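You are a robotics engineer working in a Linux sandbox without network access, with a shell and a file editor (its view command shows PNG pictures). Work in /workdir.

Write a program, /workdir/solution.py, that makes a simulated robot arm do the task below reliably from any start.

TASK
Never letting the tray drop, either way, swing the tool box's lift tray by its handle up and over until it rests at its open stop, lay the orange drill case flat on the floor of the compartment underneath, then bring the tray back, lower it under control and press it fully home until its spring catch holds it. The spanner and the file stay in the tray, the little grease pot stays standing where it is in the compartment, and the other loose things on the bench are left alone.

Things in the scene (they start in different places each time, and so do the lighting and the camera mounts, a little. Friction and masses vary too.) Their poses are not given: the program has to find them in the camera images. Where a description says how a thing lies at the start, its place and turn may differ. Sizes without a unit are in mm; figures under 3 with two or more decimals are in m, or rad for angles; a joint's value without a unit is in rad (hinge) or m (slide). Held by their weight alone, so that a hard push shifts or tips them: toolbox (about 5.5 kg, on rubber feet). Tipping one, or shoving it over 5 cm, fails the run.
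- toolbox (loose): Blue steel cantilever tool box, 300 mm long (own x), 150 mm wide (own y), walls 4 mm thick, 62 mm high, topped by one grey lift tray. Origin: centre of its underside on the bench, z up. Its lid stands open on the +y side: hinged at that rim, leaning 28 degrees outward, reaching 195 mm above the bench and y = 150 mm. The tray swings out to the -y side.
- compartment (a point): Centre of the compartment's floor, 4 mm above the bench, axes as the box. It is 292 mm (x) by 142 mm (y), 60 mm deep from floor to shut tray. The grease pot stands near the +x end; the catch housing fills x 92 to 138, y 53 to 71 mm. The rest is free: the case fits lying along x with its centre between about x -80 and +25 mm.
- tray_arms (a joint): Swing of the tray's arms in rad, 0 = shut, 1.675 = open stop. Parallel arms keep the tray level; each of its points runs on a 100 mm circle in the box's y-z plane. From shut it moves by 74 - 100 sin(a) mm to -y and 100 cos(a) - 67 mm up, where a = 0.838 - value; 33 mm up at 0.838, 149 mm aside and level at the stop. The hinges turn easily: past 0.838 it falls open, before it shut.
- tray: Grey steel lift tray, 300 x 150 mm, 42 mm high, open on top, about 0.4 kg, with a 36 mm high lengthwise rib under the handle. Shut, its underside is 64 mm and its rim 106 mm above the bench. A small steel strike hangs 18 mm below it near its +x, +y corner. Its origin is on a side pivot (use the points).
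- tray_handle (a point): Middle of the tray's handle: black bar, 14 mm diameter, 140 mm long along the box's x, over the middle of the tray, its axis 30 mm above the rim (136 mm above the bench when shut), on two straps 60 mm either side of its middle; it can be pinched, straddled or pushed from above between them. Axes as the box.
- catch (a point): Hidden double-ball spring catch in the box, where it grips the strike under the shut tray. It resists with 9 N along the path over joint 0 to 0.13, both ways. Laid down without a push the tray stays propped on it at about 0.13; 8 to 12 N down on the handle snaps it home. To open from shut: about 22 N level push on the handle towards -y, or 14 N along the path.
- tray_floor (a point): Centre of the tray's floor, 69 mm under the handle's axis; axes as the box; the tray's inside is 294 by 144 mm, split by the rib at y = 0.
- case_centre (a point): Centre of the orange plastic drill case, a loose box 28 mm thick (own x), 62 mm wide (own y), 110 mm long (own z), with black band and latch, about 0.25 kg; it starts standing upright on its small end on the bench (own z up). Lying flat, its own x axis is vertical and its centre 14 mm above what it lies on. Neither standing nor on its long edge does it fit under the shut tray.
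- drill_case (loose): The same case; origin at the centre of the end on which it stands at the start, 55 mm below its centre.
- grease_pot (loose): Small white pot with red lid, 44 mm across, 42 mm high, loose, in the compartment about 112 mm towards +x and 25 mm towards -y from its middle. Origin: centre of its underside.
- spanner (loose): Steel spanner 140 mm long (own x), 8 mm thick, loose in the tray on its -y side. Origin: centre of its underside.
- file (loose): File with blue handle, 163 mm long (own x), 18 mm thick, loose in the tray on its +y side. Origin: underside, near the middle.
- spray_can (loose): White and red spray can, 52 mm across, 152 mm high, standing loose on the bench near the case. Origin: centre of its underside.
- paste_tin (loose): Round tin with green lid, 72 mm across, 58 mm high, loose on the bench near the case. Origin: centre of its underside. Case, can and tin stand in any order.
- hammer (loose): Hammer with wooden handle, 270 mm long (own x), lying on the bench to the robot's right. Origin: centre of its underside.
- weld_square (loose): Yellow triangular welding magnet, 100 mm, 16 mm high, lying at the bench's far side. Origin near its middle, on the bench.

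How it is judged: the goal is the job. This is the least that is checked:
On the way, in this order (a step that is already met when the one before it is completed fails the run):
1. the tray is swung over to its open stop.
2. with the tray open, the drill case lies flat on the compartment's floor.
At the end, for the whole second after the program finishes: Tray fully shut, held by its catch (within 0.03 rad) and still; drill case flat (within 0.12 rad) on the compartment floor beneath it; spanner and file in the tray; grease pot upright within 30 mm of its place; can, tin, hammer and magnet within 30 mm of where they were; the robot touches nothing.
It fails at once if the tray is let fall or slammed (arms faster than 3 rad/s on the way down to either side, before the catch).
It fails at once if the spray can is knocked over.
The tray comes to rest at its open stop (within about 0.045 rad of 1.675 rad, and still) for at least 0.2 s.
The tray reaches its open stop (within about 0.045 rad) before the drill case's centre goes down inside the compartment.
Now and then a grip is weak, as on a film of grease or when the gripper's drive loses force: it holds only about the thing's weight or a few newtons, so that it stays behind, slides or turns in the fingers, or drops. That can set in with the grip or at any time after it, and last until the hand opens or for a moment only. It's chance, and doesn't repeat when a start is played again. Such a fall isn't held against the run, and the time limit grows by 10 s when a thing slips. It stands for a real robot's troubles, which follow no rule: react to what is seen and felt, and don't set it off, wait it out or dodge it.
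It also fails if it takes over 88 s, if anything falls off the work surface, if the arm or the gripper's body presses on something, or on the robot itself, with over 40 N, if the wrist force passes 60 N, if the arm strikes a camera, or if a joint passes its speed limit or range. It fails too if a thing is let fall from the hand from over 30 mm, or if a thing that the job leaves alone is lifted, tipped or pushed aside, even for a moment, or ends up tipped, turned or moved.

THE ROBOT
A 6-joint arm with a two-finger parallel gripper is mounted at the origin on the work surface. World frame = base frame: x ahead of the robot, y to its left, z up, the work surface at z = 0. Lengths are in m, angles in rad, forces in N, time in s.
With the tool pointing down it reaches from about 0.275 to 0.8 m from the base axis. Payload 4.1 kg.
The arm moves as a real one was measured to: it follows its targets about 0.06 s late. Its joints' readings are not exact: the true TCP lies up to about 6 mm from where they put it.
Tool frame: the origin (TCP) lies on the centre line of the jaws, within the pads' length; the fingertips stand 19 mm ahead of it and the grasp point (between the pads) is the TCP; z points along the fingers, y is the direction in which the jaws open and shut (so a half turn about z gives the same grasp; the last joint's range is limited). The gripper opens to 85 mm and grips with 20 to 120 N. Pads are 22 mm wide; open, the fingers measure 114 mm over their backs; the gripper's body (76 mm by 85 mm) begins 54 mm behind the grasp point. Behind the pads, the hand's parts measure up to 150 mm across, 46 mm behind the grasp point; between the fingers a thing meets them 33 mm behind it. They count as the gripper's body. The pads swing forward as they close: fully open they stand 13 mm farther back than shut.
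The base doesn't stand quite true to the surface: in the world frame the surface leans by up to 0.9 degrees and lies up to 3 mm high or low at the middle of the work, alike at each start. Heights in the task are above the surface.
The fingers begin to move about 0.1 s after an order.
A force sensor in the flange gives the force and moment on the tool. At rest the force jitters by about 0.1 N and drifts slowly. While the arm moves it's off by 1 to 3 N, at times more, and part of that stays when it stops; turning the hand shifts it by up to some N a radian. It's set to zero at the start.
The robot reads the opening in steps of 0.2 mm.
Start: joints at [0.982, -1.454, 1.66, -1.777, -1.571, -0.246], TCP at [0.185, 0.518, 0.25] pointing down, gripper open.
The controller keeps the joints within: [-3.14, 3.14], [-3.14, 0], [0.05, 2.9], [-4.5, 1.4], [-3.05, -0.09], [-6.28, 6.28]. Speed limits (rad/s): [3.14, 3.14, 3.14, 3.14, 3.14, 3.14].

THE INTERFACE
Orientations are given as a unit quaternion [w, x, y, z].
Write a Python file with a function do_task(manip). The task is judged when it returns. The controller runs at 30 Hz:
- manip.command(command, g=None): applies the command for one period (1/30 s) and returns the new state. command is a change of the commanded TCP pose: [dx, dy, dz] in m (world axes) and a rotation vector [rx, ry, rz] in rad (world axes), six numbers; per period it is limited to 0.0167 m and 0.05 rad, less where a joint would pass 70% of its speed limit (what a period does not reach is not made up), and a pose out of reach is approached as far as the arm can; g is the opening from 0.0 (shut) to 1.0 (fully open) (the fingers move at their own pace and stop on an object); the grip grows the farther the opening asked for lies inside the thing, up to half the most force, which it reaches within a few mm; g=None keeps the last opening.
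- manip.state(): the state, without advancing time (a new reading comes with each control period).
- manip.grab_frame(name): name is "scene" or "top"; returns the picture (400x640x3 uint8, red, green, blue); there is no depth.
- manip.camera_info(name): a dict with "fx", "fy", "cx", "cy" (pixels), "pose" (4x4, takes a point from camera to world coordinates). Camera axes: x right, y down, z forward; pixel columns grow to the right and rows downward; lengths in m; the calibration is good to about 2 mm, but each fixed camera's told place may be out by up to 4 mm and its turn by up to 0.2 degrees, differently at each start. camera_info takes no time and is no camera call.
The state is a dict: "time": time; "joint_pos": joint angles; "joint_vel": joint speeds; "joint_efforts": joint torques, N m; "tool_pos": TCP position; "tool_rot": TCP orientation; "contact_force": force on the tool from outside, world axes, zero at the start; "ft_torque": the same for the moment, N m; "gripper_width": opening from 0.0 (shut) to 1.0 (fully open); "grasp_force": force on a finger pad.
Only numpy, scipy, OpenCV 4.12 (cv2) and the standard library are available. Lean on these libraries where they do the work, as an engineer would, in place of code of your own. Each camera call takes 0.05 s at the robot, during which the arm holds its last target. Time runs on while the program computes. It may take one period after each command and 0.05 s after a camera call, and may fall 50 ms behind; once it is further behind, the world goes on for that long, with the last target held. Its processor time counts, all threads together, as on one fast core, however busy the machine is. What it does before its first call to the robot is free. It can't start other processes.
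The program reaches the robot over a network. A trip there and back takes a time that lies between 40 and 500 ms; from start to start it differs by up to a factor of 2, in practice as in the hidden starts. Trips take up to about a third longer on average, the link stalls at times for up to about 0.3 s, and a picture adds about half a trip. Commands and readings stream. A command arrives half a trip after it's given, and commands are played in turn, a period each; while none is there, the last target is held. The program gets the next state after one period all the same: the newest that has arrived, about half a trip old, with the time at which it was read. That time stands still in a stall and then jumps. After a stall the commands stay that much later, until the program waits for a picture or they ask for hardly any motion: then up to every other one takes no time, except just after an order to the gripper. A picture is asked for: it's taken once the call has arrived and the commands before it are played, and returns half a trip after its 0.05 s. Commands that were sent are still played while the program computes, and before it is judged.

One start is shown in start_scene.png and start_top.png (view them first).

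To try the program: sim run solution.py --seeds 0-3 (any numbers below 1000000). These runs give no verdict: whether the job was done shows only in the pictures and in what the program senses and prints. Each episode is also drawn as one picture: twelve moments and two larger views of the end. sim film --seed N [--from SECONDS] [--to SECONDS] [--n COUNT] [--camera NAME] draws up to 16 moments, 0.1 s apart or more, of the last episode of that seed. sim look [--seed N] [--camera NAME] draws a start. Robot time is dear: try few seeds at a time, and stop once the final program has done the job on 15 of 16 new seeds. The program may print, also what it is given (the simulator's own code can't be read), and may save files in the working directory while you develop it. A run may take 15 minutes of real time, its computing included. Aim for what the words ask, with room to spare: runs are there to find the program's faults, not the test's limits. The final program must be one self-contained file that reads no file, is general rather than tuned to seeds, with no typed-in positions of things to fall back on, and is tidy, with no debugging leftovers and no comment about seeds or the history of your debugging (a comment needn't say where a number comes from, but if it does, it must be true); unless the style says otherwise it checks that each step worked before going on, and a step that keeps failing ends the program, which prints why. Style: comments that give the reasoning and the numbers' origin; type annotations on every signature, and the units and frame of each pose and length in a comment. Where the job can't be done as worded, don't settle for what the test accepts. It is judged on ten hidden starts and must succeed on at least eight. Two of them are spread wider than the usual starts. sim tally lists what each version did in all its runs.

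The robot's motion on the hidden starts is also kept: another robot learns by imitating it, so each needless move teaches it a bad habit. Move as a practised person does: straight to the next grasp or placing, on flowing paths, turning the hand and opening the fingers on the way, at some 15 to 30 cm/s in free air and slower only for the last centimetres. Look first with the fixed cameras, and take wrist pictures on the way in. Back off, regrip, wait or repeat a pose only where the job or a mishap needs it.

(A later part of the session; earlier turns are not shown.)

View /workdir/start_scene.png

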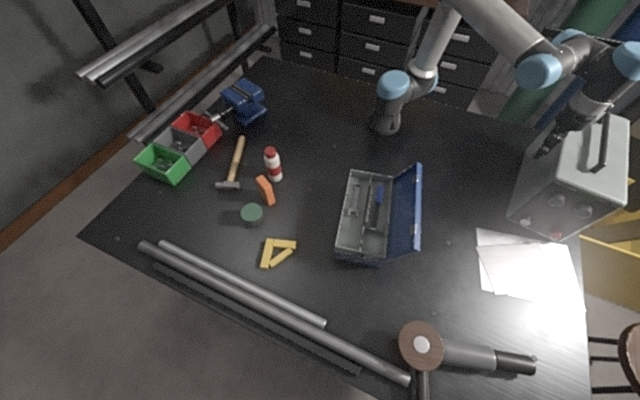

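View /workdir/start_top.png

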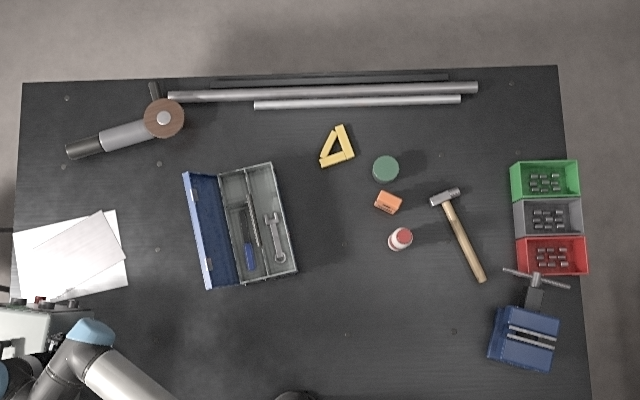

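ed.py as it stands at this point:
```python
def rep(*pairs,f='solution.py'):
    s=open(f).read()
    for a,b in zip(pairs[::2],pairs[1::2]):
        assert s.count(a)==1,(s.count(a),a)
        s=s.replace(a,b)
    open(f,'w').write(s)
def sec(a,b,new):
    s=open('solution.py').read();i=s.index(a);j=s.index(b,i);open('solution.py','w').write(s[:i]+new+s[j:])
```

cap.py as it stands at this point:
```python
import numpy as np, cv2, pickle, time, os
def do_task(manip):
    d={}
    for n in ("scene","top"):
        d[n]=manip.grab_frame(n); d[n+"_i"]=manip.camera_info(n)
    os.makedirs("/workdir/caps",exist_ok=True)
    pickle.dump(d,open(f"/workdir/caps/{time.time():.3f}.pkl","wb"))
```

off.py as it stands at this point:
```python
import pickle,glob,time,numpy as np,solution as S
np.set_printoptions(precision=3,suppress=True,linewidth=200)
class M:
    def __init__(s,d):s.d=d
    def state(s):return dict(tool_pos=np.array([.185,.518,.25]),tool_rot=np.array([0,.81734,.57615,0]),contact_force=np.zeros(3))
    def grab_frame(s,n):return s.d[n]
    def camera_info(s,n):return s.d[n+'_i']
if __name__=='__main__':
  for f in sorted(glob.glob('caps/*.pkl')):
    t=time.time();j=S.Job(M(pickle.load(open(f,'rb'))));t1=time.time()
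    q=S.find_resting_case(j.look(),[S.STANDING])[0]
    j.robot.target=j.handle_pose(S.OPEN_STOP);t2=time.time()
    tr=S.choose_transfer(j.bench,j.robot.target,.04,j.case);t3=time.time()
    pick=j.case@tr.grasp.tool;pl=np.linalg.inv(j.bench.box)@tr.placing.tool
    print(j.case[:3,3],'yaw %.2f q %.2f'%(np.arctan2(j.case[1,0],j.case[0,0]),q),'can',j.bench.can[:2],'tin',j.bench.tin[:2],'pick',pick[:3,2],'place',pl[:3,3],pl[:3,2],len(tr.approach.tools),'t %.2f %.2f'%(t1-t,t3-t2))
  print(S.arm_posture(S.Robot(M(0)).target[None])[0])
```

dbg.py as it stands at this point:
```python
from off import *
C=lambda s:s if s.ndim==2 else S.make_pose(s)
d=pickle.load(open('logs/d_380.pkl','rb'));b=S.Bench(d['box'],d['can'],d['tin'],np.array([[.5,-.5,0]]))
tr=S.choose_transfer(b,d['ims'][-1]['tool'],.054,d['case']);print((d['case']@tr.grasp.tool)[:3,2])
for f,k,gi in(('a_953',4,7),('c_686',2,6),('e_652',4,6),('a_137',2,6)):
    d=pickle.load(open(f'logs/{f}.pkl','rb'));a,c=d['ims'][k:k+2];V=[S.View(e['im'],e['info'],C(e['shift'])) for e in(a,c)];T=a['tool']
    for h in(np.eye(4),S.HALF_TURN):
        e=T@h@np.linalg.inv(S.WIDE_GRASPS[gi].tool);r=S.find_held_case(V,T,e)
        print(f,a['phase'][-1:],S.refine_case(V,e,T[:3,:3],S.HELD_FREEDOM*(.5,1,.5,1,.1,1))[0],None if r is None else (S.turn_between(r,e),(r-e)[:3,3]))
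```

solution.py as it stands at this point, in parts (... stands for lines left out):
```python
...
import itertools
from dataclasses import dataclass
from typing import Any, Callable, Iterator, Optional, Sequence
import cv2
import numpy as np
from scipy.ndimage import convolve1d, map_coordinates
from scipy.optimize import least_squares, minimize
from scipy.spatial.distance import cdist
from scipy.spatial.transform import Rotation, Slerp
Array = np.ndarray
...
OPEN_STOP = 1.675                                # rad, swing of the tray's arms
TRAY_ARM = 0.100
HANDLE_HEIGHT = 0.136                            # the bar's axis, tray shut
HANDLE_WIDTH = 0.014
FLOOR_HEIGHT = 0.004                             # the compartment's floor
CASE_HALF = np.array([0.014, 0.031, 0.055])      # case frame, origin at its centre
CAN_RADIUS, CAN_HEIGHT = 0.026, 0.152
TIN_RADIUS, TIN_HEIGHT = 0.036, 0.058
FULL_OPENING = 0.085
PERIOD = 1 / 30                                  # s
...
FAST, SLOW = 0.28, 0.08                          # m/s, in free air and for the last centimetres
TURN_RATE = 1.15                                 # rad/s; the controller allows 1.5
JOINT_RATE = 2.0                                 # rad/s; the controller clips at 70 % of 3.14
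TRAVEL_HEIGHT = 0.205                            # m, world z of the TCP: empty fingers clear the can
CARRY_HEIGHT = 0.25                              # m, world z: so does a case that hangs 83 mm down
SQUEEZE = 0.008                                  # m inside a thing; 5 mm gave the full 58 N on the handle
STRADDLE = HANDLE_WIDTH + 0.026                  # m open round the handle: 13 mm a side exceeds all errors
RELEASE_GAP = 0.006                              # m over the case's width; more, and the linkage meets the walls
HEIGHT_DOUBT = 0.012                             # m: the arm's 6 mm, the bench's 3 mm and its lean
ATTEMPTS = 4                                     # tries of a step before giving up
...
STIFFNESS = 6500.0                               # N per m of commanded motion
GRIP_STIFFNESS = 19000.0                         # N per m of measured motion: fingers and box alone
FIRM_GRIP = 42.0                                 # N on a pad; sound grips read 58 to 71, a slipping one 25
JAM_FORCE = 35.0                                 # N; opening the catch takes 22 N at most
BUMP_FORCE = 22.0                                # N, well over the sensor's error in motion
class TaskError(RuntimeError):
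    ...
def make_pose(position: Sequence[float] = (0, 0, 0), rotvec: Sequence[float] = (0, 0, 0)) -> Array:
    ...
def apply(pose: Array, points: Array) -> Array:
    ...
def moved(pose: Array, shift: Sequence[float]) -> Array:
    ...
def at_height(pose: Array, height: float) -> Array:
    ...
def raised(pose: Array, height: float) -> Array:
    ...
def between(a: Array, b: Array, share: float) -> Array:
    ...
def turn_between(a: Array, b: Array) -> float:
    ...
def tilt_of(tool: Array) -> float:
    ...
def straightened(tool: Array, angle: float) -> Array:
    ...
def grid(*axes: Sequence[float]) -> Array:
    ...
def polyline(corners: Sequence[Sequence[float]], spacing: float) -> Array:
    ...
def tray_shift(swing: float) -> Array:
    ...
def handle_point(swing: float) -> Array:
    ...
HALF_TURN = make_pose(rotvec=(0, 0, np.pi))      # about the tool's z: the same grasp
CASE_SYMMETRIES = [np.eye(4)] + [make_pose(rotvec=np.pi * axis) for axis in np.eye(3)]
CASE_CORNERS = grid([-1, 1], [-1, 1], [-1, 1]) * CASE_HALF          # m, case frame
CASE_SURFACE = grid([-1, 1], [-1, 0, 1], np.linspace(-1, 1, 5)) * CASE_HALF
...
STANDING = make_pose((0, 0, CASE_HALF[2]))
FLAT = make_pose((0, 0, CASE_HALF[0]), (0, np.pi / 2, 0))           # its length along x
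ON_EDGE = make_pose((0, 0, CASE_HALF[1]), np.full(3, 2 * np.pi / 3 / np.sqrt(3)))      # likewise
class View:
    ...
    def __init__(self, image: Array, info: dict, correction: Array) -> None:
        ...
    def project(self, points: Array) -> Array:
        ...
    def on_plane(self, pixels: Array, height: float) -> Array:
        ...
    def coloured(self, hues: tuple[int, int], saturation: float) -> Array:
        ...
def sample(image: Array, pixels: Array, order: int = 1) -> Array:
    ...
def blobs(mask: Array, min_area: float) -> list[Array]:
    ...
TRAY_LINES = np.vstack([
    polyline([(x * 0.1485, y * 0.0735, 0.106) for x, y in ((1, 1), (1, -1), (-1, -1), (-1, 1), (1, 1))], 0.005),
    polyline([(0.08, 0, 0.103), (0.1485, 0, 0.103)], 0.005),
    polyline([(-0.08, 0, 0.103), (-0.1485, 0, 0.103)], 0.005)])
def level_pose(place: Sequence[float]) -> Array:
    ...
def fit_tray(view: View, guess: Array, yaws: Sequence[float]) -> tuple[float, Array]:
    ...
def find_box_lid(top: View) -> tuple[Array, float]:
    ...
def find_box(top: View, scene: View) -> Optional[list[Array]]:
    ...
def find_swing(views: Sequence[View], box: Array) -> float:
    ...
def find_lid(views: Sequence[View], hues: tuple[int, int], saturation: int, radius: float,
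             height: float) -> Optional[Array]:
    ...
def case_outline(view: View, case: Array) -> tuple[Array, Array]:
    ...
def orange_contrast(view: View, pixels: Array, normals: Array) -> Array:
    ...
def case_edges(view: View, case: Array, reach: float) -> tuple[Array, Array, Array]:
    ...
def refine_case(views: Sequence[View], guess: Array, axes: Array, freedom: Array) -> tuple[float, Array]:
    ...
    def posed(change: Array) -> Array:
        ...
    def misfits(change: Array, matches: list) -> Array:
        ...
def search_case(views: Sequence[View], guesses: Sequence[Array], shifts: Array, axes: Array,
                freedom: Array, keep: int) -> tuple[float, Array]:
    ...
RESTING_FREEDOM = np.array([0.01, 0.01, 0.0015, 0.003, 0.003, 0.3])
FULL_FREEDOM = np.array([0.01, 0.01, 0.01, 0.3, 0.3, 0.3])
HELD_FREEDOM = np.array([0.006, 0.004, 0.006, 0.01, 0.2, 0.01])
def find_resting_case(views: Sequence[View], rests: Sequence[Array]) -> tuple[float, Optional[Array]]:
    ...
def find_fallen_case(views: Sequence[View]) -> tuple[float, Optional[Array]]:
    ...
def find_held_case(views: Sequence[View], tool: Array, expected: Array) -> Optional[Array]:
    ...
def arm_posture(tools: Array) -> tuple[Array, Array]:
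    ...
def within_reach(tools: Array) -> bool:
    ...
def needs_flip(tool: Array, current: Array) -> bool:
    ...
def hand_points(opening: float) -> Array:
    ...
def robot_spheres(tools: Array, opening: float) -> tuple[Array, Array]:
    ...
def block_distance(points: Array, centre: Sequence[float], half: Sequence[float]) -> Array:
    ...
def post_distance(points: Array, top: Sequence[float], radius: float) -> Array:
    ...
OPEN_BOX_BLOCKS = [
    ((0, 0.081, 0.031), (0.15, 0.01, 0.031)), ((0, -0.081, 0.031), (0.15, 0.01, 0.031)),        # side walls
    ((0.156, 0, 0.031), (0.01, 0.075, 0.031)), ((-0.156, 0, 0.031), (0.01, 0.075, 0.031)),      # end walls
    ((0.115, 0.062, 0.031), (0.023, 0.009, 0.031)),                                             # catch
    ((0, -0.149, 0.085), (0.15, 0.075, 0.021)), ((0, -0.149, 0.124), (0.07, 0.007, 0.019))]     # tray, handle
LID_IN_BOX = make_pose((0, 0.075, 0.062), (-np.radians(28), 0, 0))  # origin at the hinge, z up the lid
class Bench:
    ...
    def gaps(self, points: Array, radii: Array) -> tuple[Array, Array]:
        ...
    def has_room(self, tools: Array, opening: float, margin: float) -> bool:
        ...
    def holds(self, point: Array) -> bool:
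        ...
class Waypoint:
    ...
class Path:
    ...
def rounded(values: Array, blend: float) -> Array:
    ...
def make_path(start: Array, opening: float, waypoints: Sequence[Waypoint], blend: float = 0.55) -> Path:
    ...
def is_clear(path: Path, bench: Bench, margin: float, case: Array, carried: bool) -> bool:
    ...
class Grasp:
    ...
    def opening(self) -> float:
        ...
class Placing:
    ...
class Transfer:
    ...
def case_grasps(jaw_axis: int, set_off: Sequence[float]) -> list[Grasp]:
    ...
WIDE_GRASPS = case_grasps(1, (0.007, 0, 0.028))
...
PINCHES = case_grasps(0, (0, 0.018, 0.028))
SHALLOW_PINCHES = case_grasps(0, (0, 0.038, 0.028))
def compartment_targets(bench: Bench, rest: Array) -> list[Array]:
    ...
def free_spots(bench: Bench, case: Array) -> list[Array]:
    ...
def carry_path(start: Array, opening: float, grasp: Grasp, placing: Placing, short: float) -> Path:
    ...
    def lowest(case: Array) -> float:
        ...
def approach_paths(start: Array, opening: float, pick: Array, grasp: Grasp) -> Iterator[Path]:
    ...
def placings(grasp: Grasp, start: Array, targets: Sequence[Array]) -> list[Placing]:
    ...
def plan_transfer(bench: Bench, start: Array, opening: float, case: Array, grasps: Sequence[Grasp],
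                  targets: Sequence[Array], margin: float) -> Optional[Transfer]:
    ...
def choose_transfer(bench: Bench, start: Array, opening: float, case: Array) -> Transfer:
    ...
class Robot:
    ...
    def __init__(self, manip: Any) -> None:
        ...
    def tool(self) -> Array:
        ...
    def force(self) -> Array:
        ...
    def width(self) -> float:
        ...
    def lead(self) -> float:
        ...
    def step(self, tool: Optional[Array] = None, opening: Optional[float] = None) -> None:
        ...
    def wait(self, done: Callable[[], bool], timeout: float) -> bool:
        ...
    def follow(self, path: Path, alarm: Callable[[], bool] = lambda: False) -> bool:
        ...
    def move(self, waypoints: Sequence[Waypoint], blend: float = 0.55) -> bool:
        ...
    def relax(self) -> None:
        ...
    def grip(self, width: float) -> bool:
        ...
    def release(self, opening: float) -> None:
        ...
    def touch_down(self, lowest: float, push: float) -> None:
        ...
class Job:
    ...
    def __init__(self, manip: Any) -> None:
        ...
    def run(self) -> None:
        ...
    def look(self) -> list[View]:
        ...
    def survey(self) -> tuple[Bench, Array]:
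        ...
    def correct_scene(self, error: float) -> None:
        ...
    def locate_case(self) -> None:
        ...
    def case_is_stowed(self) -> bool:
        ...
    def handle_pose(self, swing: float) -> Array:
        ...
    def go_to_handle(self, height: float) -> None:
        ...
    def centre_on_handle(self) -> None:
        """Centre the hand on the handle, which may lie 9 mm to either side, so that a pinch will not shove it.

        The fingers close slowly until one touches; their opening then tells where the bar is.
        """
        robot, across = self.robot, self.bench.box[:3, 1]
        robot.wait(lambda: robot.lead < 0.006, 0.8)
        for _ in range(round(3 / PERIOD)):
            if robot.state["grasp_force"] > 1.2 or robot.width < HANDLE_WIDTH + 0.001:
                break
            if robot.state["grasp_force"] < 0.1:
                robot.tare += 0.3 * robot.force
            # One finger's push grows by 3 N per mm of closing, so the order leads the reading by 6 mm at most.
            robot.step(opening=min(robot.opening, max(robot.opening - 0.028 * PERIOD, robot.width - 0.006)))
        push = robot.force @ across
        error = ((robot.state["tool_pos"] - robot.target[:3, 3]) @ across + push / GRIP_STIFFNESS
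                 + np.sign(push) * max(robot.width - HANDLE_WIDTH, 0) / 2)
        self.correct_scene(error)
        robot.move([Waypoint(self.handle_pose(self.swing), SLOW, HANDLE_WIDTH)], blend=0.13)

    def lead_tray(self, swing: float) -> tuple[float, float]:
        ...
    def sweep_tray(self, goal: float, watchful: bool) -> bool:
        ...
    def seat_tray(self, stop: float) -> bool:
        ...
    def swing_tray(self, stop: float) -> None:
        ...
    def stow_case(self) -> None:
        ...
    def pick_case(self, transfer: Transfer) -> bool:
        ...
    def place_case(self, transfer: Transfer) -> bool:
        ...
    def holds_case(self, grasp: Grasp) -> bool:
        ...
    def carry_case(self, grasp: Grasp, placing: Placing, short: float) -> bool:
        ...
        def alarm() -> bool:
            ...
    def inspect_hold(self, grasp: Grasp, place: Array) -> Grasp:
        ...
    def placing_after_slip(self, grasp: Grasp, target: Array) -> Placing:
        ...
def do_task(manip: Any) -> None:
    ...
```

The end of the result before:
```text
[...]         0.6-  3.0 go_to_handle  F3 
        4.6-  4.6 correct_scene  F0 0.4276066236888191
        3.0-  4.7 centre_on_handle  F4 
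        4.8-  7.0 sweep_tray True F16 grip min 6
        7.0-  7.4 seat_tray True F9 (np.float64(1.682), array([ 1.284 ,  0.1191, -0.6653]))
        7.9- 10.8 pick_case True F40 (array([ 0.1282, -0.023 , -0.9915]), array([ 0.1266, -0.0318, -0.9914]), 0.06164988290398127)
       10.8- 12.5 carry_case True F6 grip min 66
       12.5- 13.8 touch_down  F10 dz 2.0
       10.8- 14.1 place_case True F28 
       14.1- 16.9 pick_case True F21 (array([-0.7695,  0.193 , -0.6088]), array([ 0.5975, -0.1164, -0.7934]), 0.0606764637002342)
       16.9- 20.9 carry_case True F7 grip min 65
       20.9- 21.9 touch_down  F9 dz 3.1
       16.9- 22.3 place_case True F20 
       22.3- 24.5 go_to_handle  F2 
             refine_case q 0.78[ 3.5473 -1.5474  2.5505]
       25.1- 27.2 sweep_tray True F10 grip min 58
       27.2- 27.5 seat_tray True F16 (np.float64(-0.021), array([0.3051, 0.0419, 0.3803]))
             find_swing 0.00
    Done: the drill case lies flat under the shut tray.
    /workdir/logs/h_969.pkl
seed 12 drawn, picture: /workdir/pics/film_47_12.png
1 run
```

```bash
cd /workdir; python3 - <<'E'
from ed import *
rep("SLOW, HANDLE_WIDTH)], blend=0.13)","SLOW, min(robot.opening, HANDLE_WIDTH))], blend=0.13)")
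E
sim run solution.py --seeds 200-207
```

```text
seed 200: ran (25.1 s, 0.12 s of it while the program computed)
  peaks (forces smoothed over 0.04 s; joint_speed as a share of its limit): {'wrist_N': 24.54, 'joint_speed': 0.56}
  printed:
    Done: the drill case lies flat under the shut tray.
seed 201: ran (25.25 s, 0.23 s of it while the program computed)
  peaks (forces smoothed over 0.04 s; joint_speed as a share of its limit): {'wrist_N': 22.71, 'joint_speed': 0.59}
  printed:
    Done: the drill case lies flat under the shut tray.
seed 202: ran (28.08 s, 0.29 s of it while the program computed)
  peaks (forces smoothed over 0.04 s; joint_speed as a share of its limit): {'wrist_N': 21.66, 'joint_speed': 0.59}
  printed:
    Done: the drill case lies flat under the shut tray.
seed 203: ran (10.01 s, 0.31 s of it while the program computed)
  peaks (forces smoothed over 0.04 s; joint_speed as a share of its limit): {'wrist_N': 17.76, 'joint_speed': 0.2}
  printed:
    Gave up: there is no room to grasp the drill case where it is.
seed 204: ran (27.02 s, 0.16 s of it while the program computed)
  peaks (forces smoothed over 0.04 s; joint_speed as a share of its limit): {'wrist_N': 26.45, 'joint_speed': 0.59}
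  printed:
    Done: the drill case lies flat under the shut tray.
seed 205: ran (25.98 s, 0.14 s of it while the program computed)
  peaks (forces smoothed over 0.04 s; joint_speed as a share of its limit): {'wrist_N': 22.6, 'joint_speed': 0.59}
  printed:
    Done: the drill case lies flat under the shut tray.
seed 206: ran (24.72 s, 0.16 s of it while the program computed)
  peaks (forces smoothed over 0.04 s; joint_speed as a share of its limit): {'wrist_N': 28.48, 'joint_speed': 0.57}
  printed:
    Done: the drill case lies flat under the shut tray.
seed 207: ran (24.21 s, 0.15 s of it while the program computed)
  peaks (forces smoothed over 0.04 s; joint_speed as a share of its limit): {'wrist_N': 24.67, 'joint_speed': 0.43}
  printed:
    Done: the drill case lies flat under the shut tray.
seed 200 drawn, picture: /workdir/pics/film_55_200.png
seed 201 drawn, picture: /workdir/pics/film_55_201.png
seed 202 drawn, picture: /workdir/pics/film_55_202.png
seed 203 drawn, picture: /workdir/pics/film_55_203.png
seed 204 drawn, picture: /workdir/pics/film_55_204.png
seed 205 drawn, picture: /workdir/pics/film_55_205.png
seed 206 drawn, picture: /workdir/pics/film_55_206.png
seed 207 drawn, picture: /workdir/pics/film_55_207.png
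8 run
```

```bash
cd /workdir; sim run cap.py --seeds 203 | tail -1; cat > dbg.py <<'E'
from off import *
j=S.Job(M(pickle.load(open(sorted(glob.glob('caps/*.pkl'))[-1],'rb'))));b=j.bench;st=j.handle_pose(S.OPEN_STOP)
print(j.case,b.can,b.tin,b.box,'can rel',S.apply(np.linalg.inv(j.case),b.can),'in box',S.apply(np.linalg.inv(b.box),j.case[:3,3]),[s[:2,3] for s in S.free_spots(b,j.case)])
for g in S.WIDE_GRASPS+S.PINCHES:
    p=j.case@g.tool
    if S.tilt_of(p)<1.1:
        w=np.array([p@S.make_pose((0,0,a)) for a in(.003,-.008,-.019,-.03)])
        print(g.width,'%.0f'%np.degrees(S.tilt_of(p)),p[:3,2],S.within_reach(w),np.min(b.gaps(*S.robot_spheres(w,g.opening)),1),[S.is_clear(a,b,.011,j.case,False) for a in S.approach_paths(st,.04,p,g)])
E
python3 dbg.py
```

View /workdir/pics/film_55_203.png

```text
1 run
[[ 0.737 -0.676 -0.003  0.552]
 [ 0.676  0.737 -0.001 -0.178]
 [ 0.003 -0.002  1.     0.057]
 [ 0.     0.     0.     1.   ]] [ 0.626 -0.268  0.152] [ 0.539 -0.314  0.058] [[ 0.987  0.162  0.     0.536]
 [-0.162  0.987 -0.     0.022]
 [-0.     0.     1.     0.   ]
 [ 0.     0.     0.     1.   ]] can rel [-0.006 -0.116  0.095] in box [ 0.049 -0.195  0.057] [array([ 0.412, -0.278]), array([ 0.372, -0.278]), array([ 0.412, -0.358]), array([ 0.372, -0.358]), array([ 0.292, -0.278]), array([ 0.292, -0.318])]
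0.062 60 [ 0.64   0.585 -0.498] True [-0.019  0.027] [False, False, False, False, False]
0.062 53 [ 0.587  0.536 -0.607] True [-0.021  0.024] [False, False, True, False, False]
0.062 45 [ 0.523  0.478 -0.705] True [-0.021  0.022] [False, False, True, False, True]
0.062 38 [ 0.451  0.412 -0.792] True [-0.019  0.02 ] [False, True, True, True, True]
0.062 30 [ 0.371  0.338 -0.865] True [-0.017  0.018] [True, True, True, True, True]
0.062 23 [ 0.285  0.259 -0.923] True [-0.018  0.017] [True, True, True, True, True]
0.062 15 [ 0.194  0.175 -0.965] True [-0.02   0.017] [True, True, True, True, True]
0.062 8 [ 0.099  0.089 -0.991] True [-0.021  0.018] [True, True, True, True, True]
0.062 0 [ 0.003  0.001 -1.   ] True [-0.02   0.017] [False, False, False, False, False]
0.062 7 [-0.093 -0.088 -0.992] True [-0.021  0.017] [False, False, False, False, False]
0.062 15 [-0.188 -0.174 -0.967] True [-0.02   0.019] [False, False, False, False, False]
0.062 22 [-0.279 -0.258 -0.925] True [-0.021  0.021] [False, False, False, False, False]
0.062 30 [-0.366 -0.337 -0.867] True [-0.025  0.023] [False, False, False, False, False]
0.062 37 [-0.446 -0.411 -0.795] True [-0.026  0.026] [False, False, False, False, False]
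0.062 45 [-0.519 -0.477 -0.709] True [-0.024  0.029] [False, False, False, False, False]
0.062 52 [-0.583 -0.536 -0.611] True [-0.021  0.033] [False, False, False, False, False]
0.062 60 [-0.637 -0.585 -0.502] True [-0.022  0.035] [False, False, False, False, False]
0.028 60 [ 0.587 -0.638 -0.499] True [-0.04   0.038] [False, False, False, False, False]
0.028 53 [ 0.538 -0.584 -0.607] True [-0.044  0.073] [True, True, False, True, False]
0.028 45 [ 0.48  -0.521 -0.706] True [-0.042  0.08 ] [True, True, False, True, False]
0.028 38 [ 0.414 -0.448 -0.792] True [-0.034  0.08 ] [False, True, False, True, False]
0.028 30 [ 0.341 -0.368 -0.865] True [-0.028  0.081] [False, False, False, False, False]
0.028 23 [ 0.261 -0.282 -0.923] True [-0.022  0.082] [False, False, False, False, False]
0.028 15 [ 0.178 -0.19  -0.965] True [-0.021  0.083] [False, False, False, False, False]
0.028 8 [ 0.091 -0.096 -0.991] True [-0.021  0.059] [True, True, True, True, True]
0.028 0 [ 0.003  0.001 -1.   ] True [-0.019  0.048] [True, True, True, True, True]
0.028 7 [-0.085  0.097 -0.992] True [-0.02   0.036] [True, True, True, True, True]
0.028 15 [-0.172  0.191 -0.966] True [-0.021  0.008] [False, False, False, False, False]
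0.028 22 [-0.256  0.283 -0.924] True [-0.021 -0.004] [False, False, False, False, False]
0.028 30 [-0.335  0.369 -0.867] True [-0.02  -0.015] [False, False, False, False, False]
0.028 37 [-0.409  0.449 -0.794] True [-0.021 -0.028] [False, False, False, False, False]
0.028 45 [-0.476  0.522 -0.708] True [-0.02  -0.041] [False, False, False, False, False]
0.028 52 [-0.534  0.585 -0.61 ] True [-0.021 -0.045] [False, False, False, False, False]
0.028 60 [-0.584  0.639 -0.501] True [-0.02  -0.045] [False, False, False, False, False]
```

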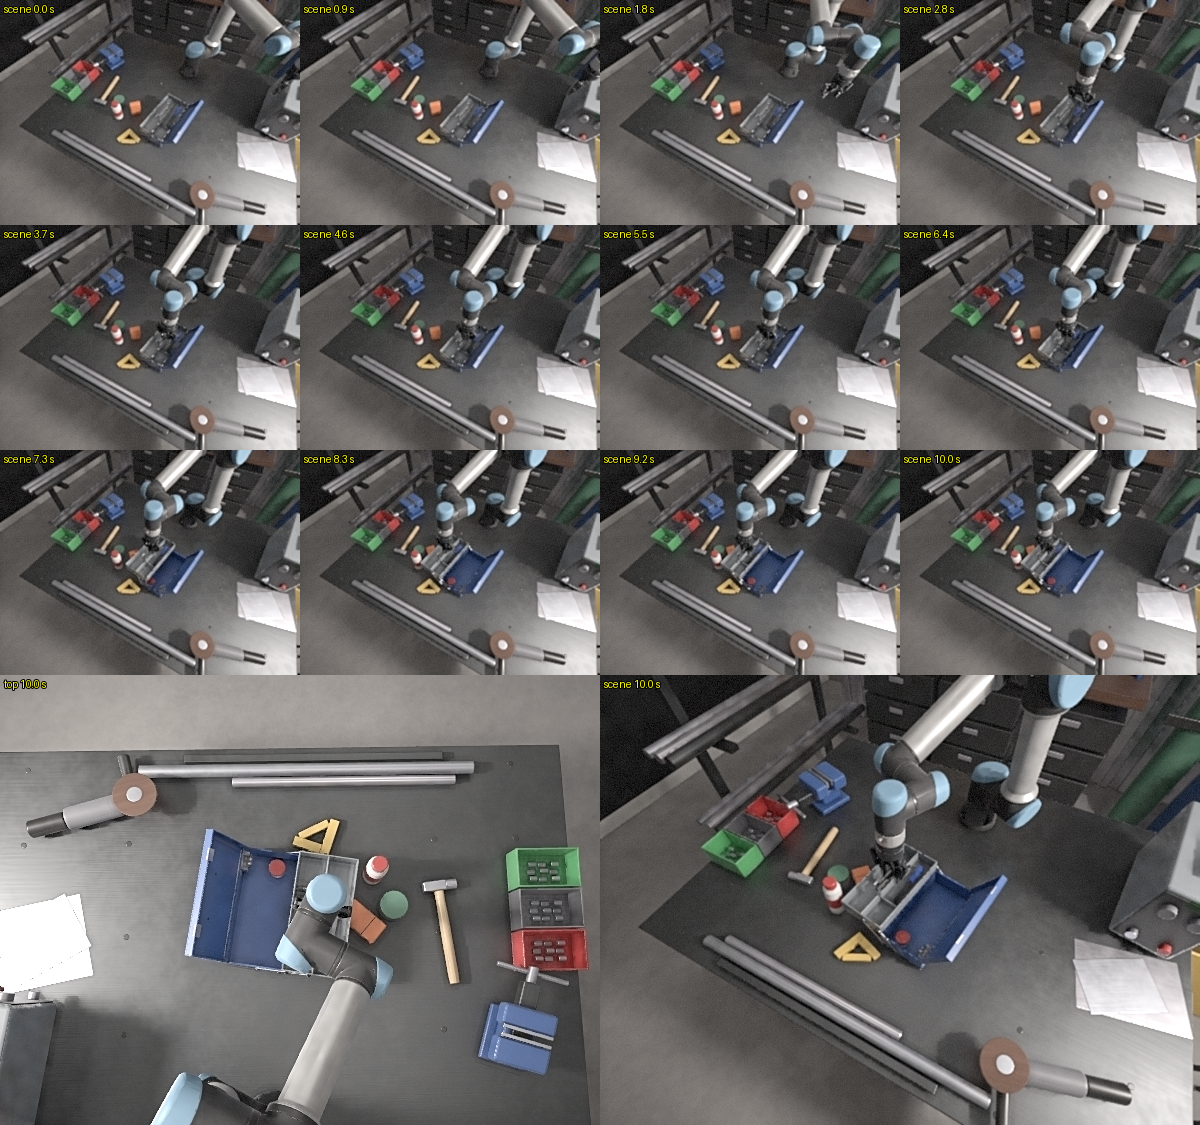

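```bash
cd /workdir; time sim look --seed 203 --camera top; ls -t pics | head -2; python3 -c "
import cv2,glob,os;f=max(glob.glob('pics/*')+glob.glob('*.png'),key=os.path.getmtime);print(f,cv2.imread(f).shape)"
cat > gaps.py <<'E'
from off import *
def gaps(box,case,can):
    I=np.linalg.inv(box);T=((0,-.149,0),(.15,.075,1))
    return S.block_distance(S.apply(I@case,S.CASE_SURFACE),*T).min(),S.block_distance(S.apply(I,can),*T)-.026
if __name__=='__main__':
  R=[]
  for f in sorted(glob.glob('caps/*.pkl')):
    j=S.Job(M(pickle.load(open(f,'rb'))));R.append(gaps(j.bench.box,j.case,j.bench.can))
  print(np.sort(R,0).T)
E
python3 gaps.py
```

```text
picture: /workdir/pics/look_1.png
look_1.png
film_55_207.png
pics/look_1.png (400, 640, 3)
[[-0.059  0.024  0.028  0.033  0.039  0.041  0.066  0.07   0.109  0.109  0.116  0.119  0.14   0.157  0.166  0.166  0.166  0.17   0.171  0.174  0.175  0.183  0.183  0.185  0.21   0.219  0.231  0.254
   0.257  0.261  0.268  0.36   0.457]
 [ 0.007  0.022  0.025  0.034  0.055  0.057  0.075  0.078  0.103  0.105  0.109  0.122  0.143  0.149  0.158  0.163  0.169  0.172  0.174  0.175  0.187  0.197  0.207  0.215  0.228  0.234  0.275  0.281
   0.291  0.308  0.312  0.312  0.325]]

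real	0m0.644s
user	0m0.031s
sys	0m0.009s
```

```bash
cd /workdir; mkdir -p looks; for s in $(seq 300 449); do p=$(sim look --seed $s --camera top | awk '{print $2}'); mv $p looks/$s.png; done; cat > lk.py <<'E'
from gaps import *
import cv2
D=[pickle.load(open(f,'rb')) for f in sorted(glob.glob('caps/*.pkl'))];info=dict(D[0]['top_i']);P=np.mean([d['top_i']['pose'] for d in D],0);u,_,v=np.linalg.svd(P[:3,:3]);P[:3,:3]=u@v;info['pose']=P
R=[]
for f in sorted(glob.glob('looks/*.png')):
    t=S.View(cv2.imread(f)[...,::-1].copy(),info,np.eye(4));p=S.find_box(t,t);can=S.find_lid([t,t],(-8,4),85,.017,.152);tin=S.find_lid([t,t],(50,88),33,.036,.058);q,c=S.find_resting_case([t],[S.STANDING])
    if p is None or can is None or tin is None or q<.4:print(f,p,can,tin,q);continue
    g=gaps(S.level_pose(p[0]),c,can);R.append((f,p[0],c,can,tin,g,q))
    if min(g)<.015:print(f,p[0],np.array(g))
pickle.dump(R,open('layouts.pkl','wb'));print(len(R),np.sort([r[5] for r in R],0).T[:,:25]);print(np.percentile([[*r[1],*r[2][:2,3],*r[3][:2],np.linalg.norm((r[2][:2,3]-r[3][:2])),r[6]] for r in R],[0,5,50,95,100],axis=0))
E
OMP_NUM_THREADS=1 python3 lk.py
```

```text
looks/311.png [0.506 0.075 0.116] [-0.057  0.17 ]
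looks/316.png [ 0.534 -0.002 -0.008] [-0.043  0.132]
looks/323.png None [ 0.401 -0.235  0.152] [ 0.616 -0.254  0.058] 0.9166666666666666
looks/325.png [0.603 0.019 0.091] [-0.043  0.005]
looks/335.png [ 0.531  0.027 -0.077] [0.01  0.026]
looks/341.png [0.522 0.063 0.236] [-0.038  0.199]
looks/344.png [ 0.586  0.032 -0.109] [-0.016  0.144]
looks/347.png [ 0.576  0.032 -0.16 ] [-0.004  0.116]
looks/348.png [0.583 0.071 0.111] [-0.033  0.193]
looks/355.png None [ 0.587 -0.371  0.152] [ 0.439 -0.317  0.058] 0.9333333333333333
looks/357.png [0.568 0.005 0.294] [0.145 0.015]
looks/359.png [0.576 0.018 0.297] [-0.024  0.071]
looks/367.png None [ 0.577 -0.347  0.152] [ 0.416 -0.261  0.058] 0.8666666666666667
looks/376.png [ 0.514  0.06  -0.229] [-0.053  0.058]
looks/377.png None [ 0.553 -0.36   0.152] [ 0.442 -0.255  0.058] 0.8
looks/378.png [ 0.558  0.027 -0.273] [ 0.123 -0.005]
looks/382.png None [ 0.42  -0.255  0.152] [ 0.616 -0.248  0.058] 0.8833333333333333
looks/387.png [0.613 0.014 0.195] [0.009 0.065]
looks/400.png [ 0.535  0.045 -0.086] [0.001 0.088]
looks/405.png [0.565 0.034 0.203] [-0.061  0.016]
looks/406.png [ 0.533 -0.029 -0.001] [ 0.101 -0.019]
145 [[-0.061 -0.057 -0.053 -0.043 -0.043 -0.038 -0.033 -0.024 -0.016 -0.004  0.001  0.009  0.01   0.016  0.019  0.023  0.032  0.033  0.035  0.036  0.036  0.038  0.045  0.05   0.056]
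 [-0.019 -0.005  0.005  0.015  0.016  0.018  0.018  0.022  0.026  0.037  0.039  0.04   0.042  0.043  0.045  0.052  0.052  0.053  0.057  0.058  0.063  0.063  0.065  0.068  0.071]]
[[ 0.417 -0.029 -0.31   0.34  -0.481  0.409 -0.416  0.078  0.65 ]
 [ 0.47   0.013 -0.259  0.423 -0.405  0.426 -0.385  0.089  0.767]
 [ 0.522  0.141  0.028  0.535 -0.281  0.57  -0.273  0.153  0.917]
 [ 0.585  0.263  0.259  0.65  -0.155  0.678 -0.216  0.246  1.   ]
 [ 0.613  0.307  0.313  0.679 -0.121  0.762 -0.187  0.307  1.   ]]
```

```bash
cd /workdir; cat > dbg.py <<'E'
from off import *
import cv2
D=[pickle.load(open(f,'rb')) for f in sorted(glob.glob('caps/*.pkl'))];info=dict(D[0]['top_i']);P=np.mean([d['top_i']['pose'] for d in D],0);u,_,v=np.linalg.svd(P[:3,:3]);P[:3,:3]=u@v;info['pose']=P
out=[]
for s in(323,355,367,377,382,406):
    im=cv2.imread(f'looks/{s}.png');t=S.View(im[...,::-1].copy(),info,np.eye(4));print(s,S.find_box_lid(t),np.median(im[100:300,160:480],axis=(0,1)))
    out.append(np.hstack([im,np.dstack([t.coloured((103,128),35)]*3).astype(np.uint8)*255]))
cv2.imwrite('z.png',cv2.resize(np.vstack(out),None,fx=.8,fy=.8))
E
python3 dbg.py
```

View /workdir/z.png

```text
323 (array([0.48, 0.37]), np.float64(0.08)) [88. 88. 90.]
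355 (array([0.49, 0.25]), np.float64(3.12)) [87. 86. 88.]
367 (array([ 0.19, -0.52]), np.float64(1.2)) [ 97.  98. 100.]
377 (array([0.48, 0.32]), np.float64(2.96)) [65. 63. 64.]
382 (array([0.47, 0.35]), np.float64(0.24)) [85. 84. 85.]
406 (array([0.53, 0.09]), np.float64(0.0)) [84. 84. 83.]
```

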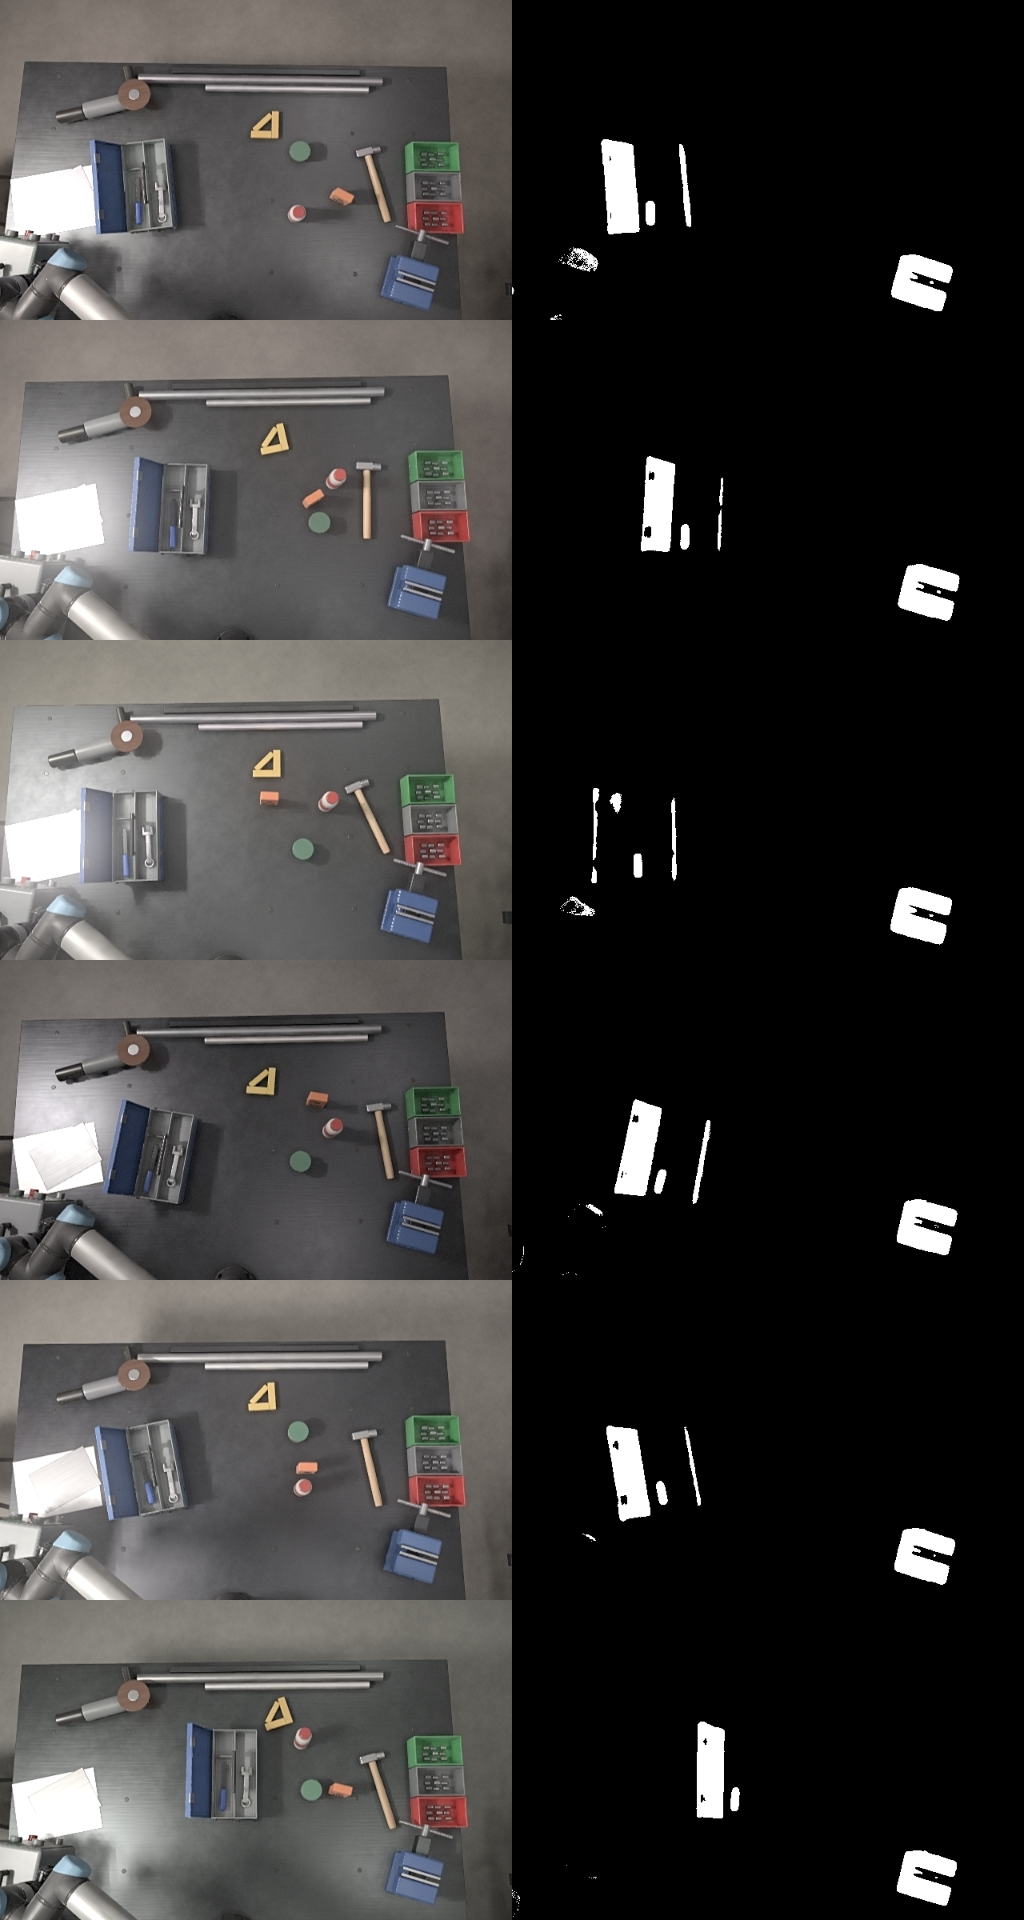

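```bash
cd /workdir; for s in 323 355 367 377 382 406 378 325; do sim run cap.py --seeds $s >/dev/null; done; cat > dbg.py <<'E'
from gaps import *
for k,f in enumerate(sorted(glob.glob('caps/*.pkl'))):
    d=pickle.load(open(f,'rb'));V=[S.View(d[n],d[n+'_i'],np.eye(4)) for n in('top','scene')];r=[]
    for v in V:
        m,a=S.find_box_lid(v);fits=[S.fit_tray(V[0],np.array([*S.apply(S.level_pose((*m,y)),(0,-.115,0))[:2],y]),np.arange(-.125,.13,.025)) for y in(a,a-np.pi)];fits.sort(key=lambda x:-x[0]);p=fits[0][1]
        r+=['%.2f/%.2f'%(fits[0][0],fits[1][0]),S.apply(np.linalg.inv(S.level_pose(p)),[*m,0])[:2],'%.2f'%((a-p[2]+1.57)%np.pi-1.57)]
    if k>32:
        try:j=S.Job(M(d));r+=[np.array(gaps(j.bench.box,j.case,j.bench.can))]
        except S.TaskError as e:r+=[e]
    if k>32 or k%3==0:print(k,*r)
E
python3 dbg.py
```

```text
0 0.57/0.14 [0.005 0.118] -0.03 0.57/0.14 [0.005 0.118] -0.03
3 0.66/0.21 [0.003 0.119] 0.03 0.66/0.21 [-0.006  0.116] 0.03
6 0.67/0.22 [0.001 0.121] 0.06 0.67/0.22 [0.001 0.121] -0.02
9 0.65/0.22 [0.002 0.113] 0.03 0.65/0.22 [-0.007  0.124] 0.03
12 0.64/0.22 [0.001 0.118] 0.04 0.64/0.22 [0.001 0.118] -0.04
15 0.64/0.17 [-0.001  0.118] 0.02 0.64/0.17 [-0.001  0.118] -0.06
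18 0.70/0.25 [0.002 0.114] 0.08 0.70/0.24 [-0.01   0.133] -0.08
21 0.67/0.20 [-0.005  0.112] 0.02 0.67/0.20 [-0.014  0.122] -0.09
24 0.66/0.16 [0.003 0.119] -0.03 0.07/0.05 [0.036 0.151] -0.18
27 0.69/0.16 [0.002 0.124] 0.03 0.69/0.16 [-0.015  0.11 ] -0.05
30 0.56/0.19 [0.003 0.119] -0.01 0.56/0.19 [0.013 0.121] -0.01
33 0.64/0.23 [0.    0.117] 0.01 0.64/0.21 [-0.008  0.128] -0.17 [0.395 0.24 ]
34 0.56/0.16 [0.005 0.115] 0.01 0.56/0.16 [-0.015  0.124] 0.01 [0.179 0.265]
35 0.12/0.03 [-0.009  0.123] -0.08 0.50/0.10 [-0.002  0.116] -0.13 the tool box cannot be found in the pictures
36 0.64/0.23 [-0.002  0.12 ] -0.01 0.64/0.23 [-0.013  0.128] -0.01 [0.256 0.301]
37 0.59/0.17 [-0.002  0.112] 0.04 0.59/0.17 [0.    0.122] -0.12 [0.248 0.227]
38 0.75/0.20 [0.004 0.117] -0.02 0.75/0.20 [-0.006  0.127] 0.01 [ 0.102 -0.017]
39 0.60/0.16 [0.002 0.121] 0.03 0.08/0.06 [0.008 0.143] 0.14 [ 0.122 -0.004]
40 0.67/0.19 [0.003 0.118] -0.00 0.67/0.19 [0.003 0.118] -0.08 [-0.046  0.004]
```

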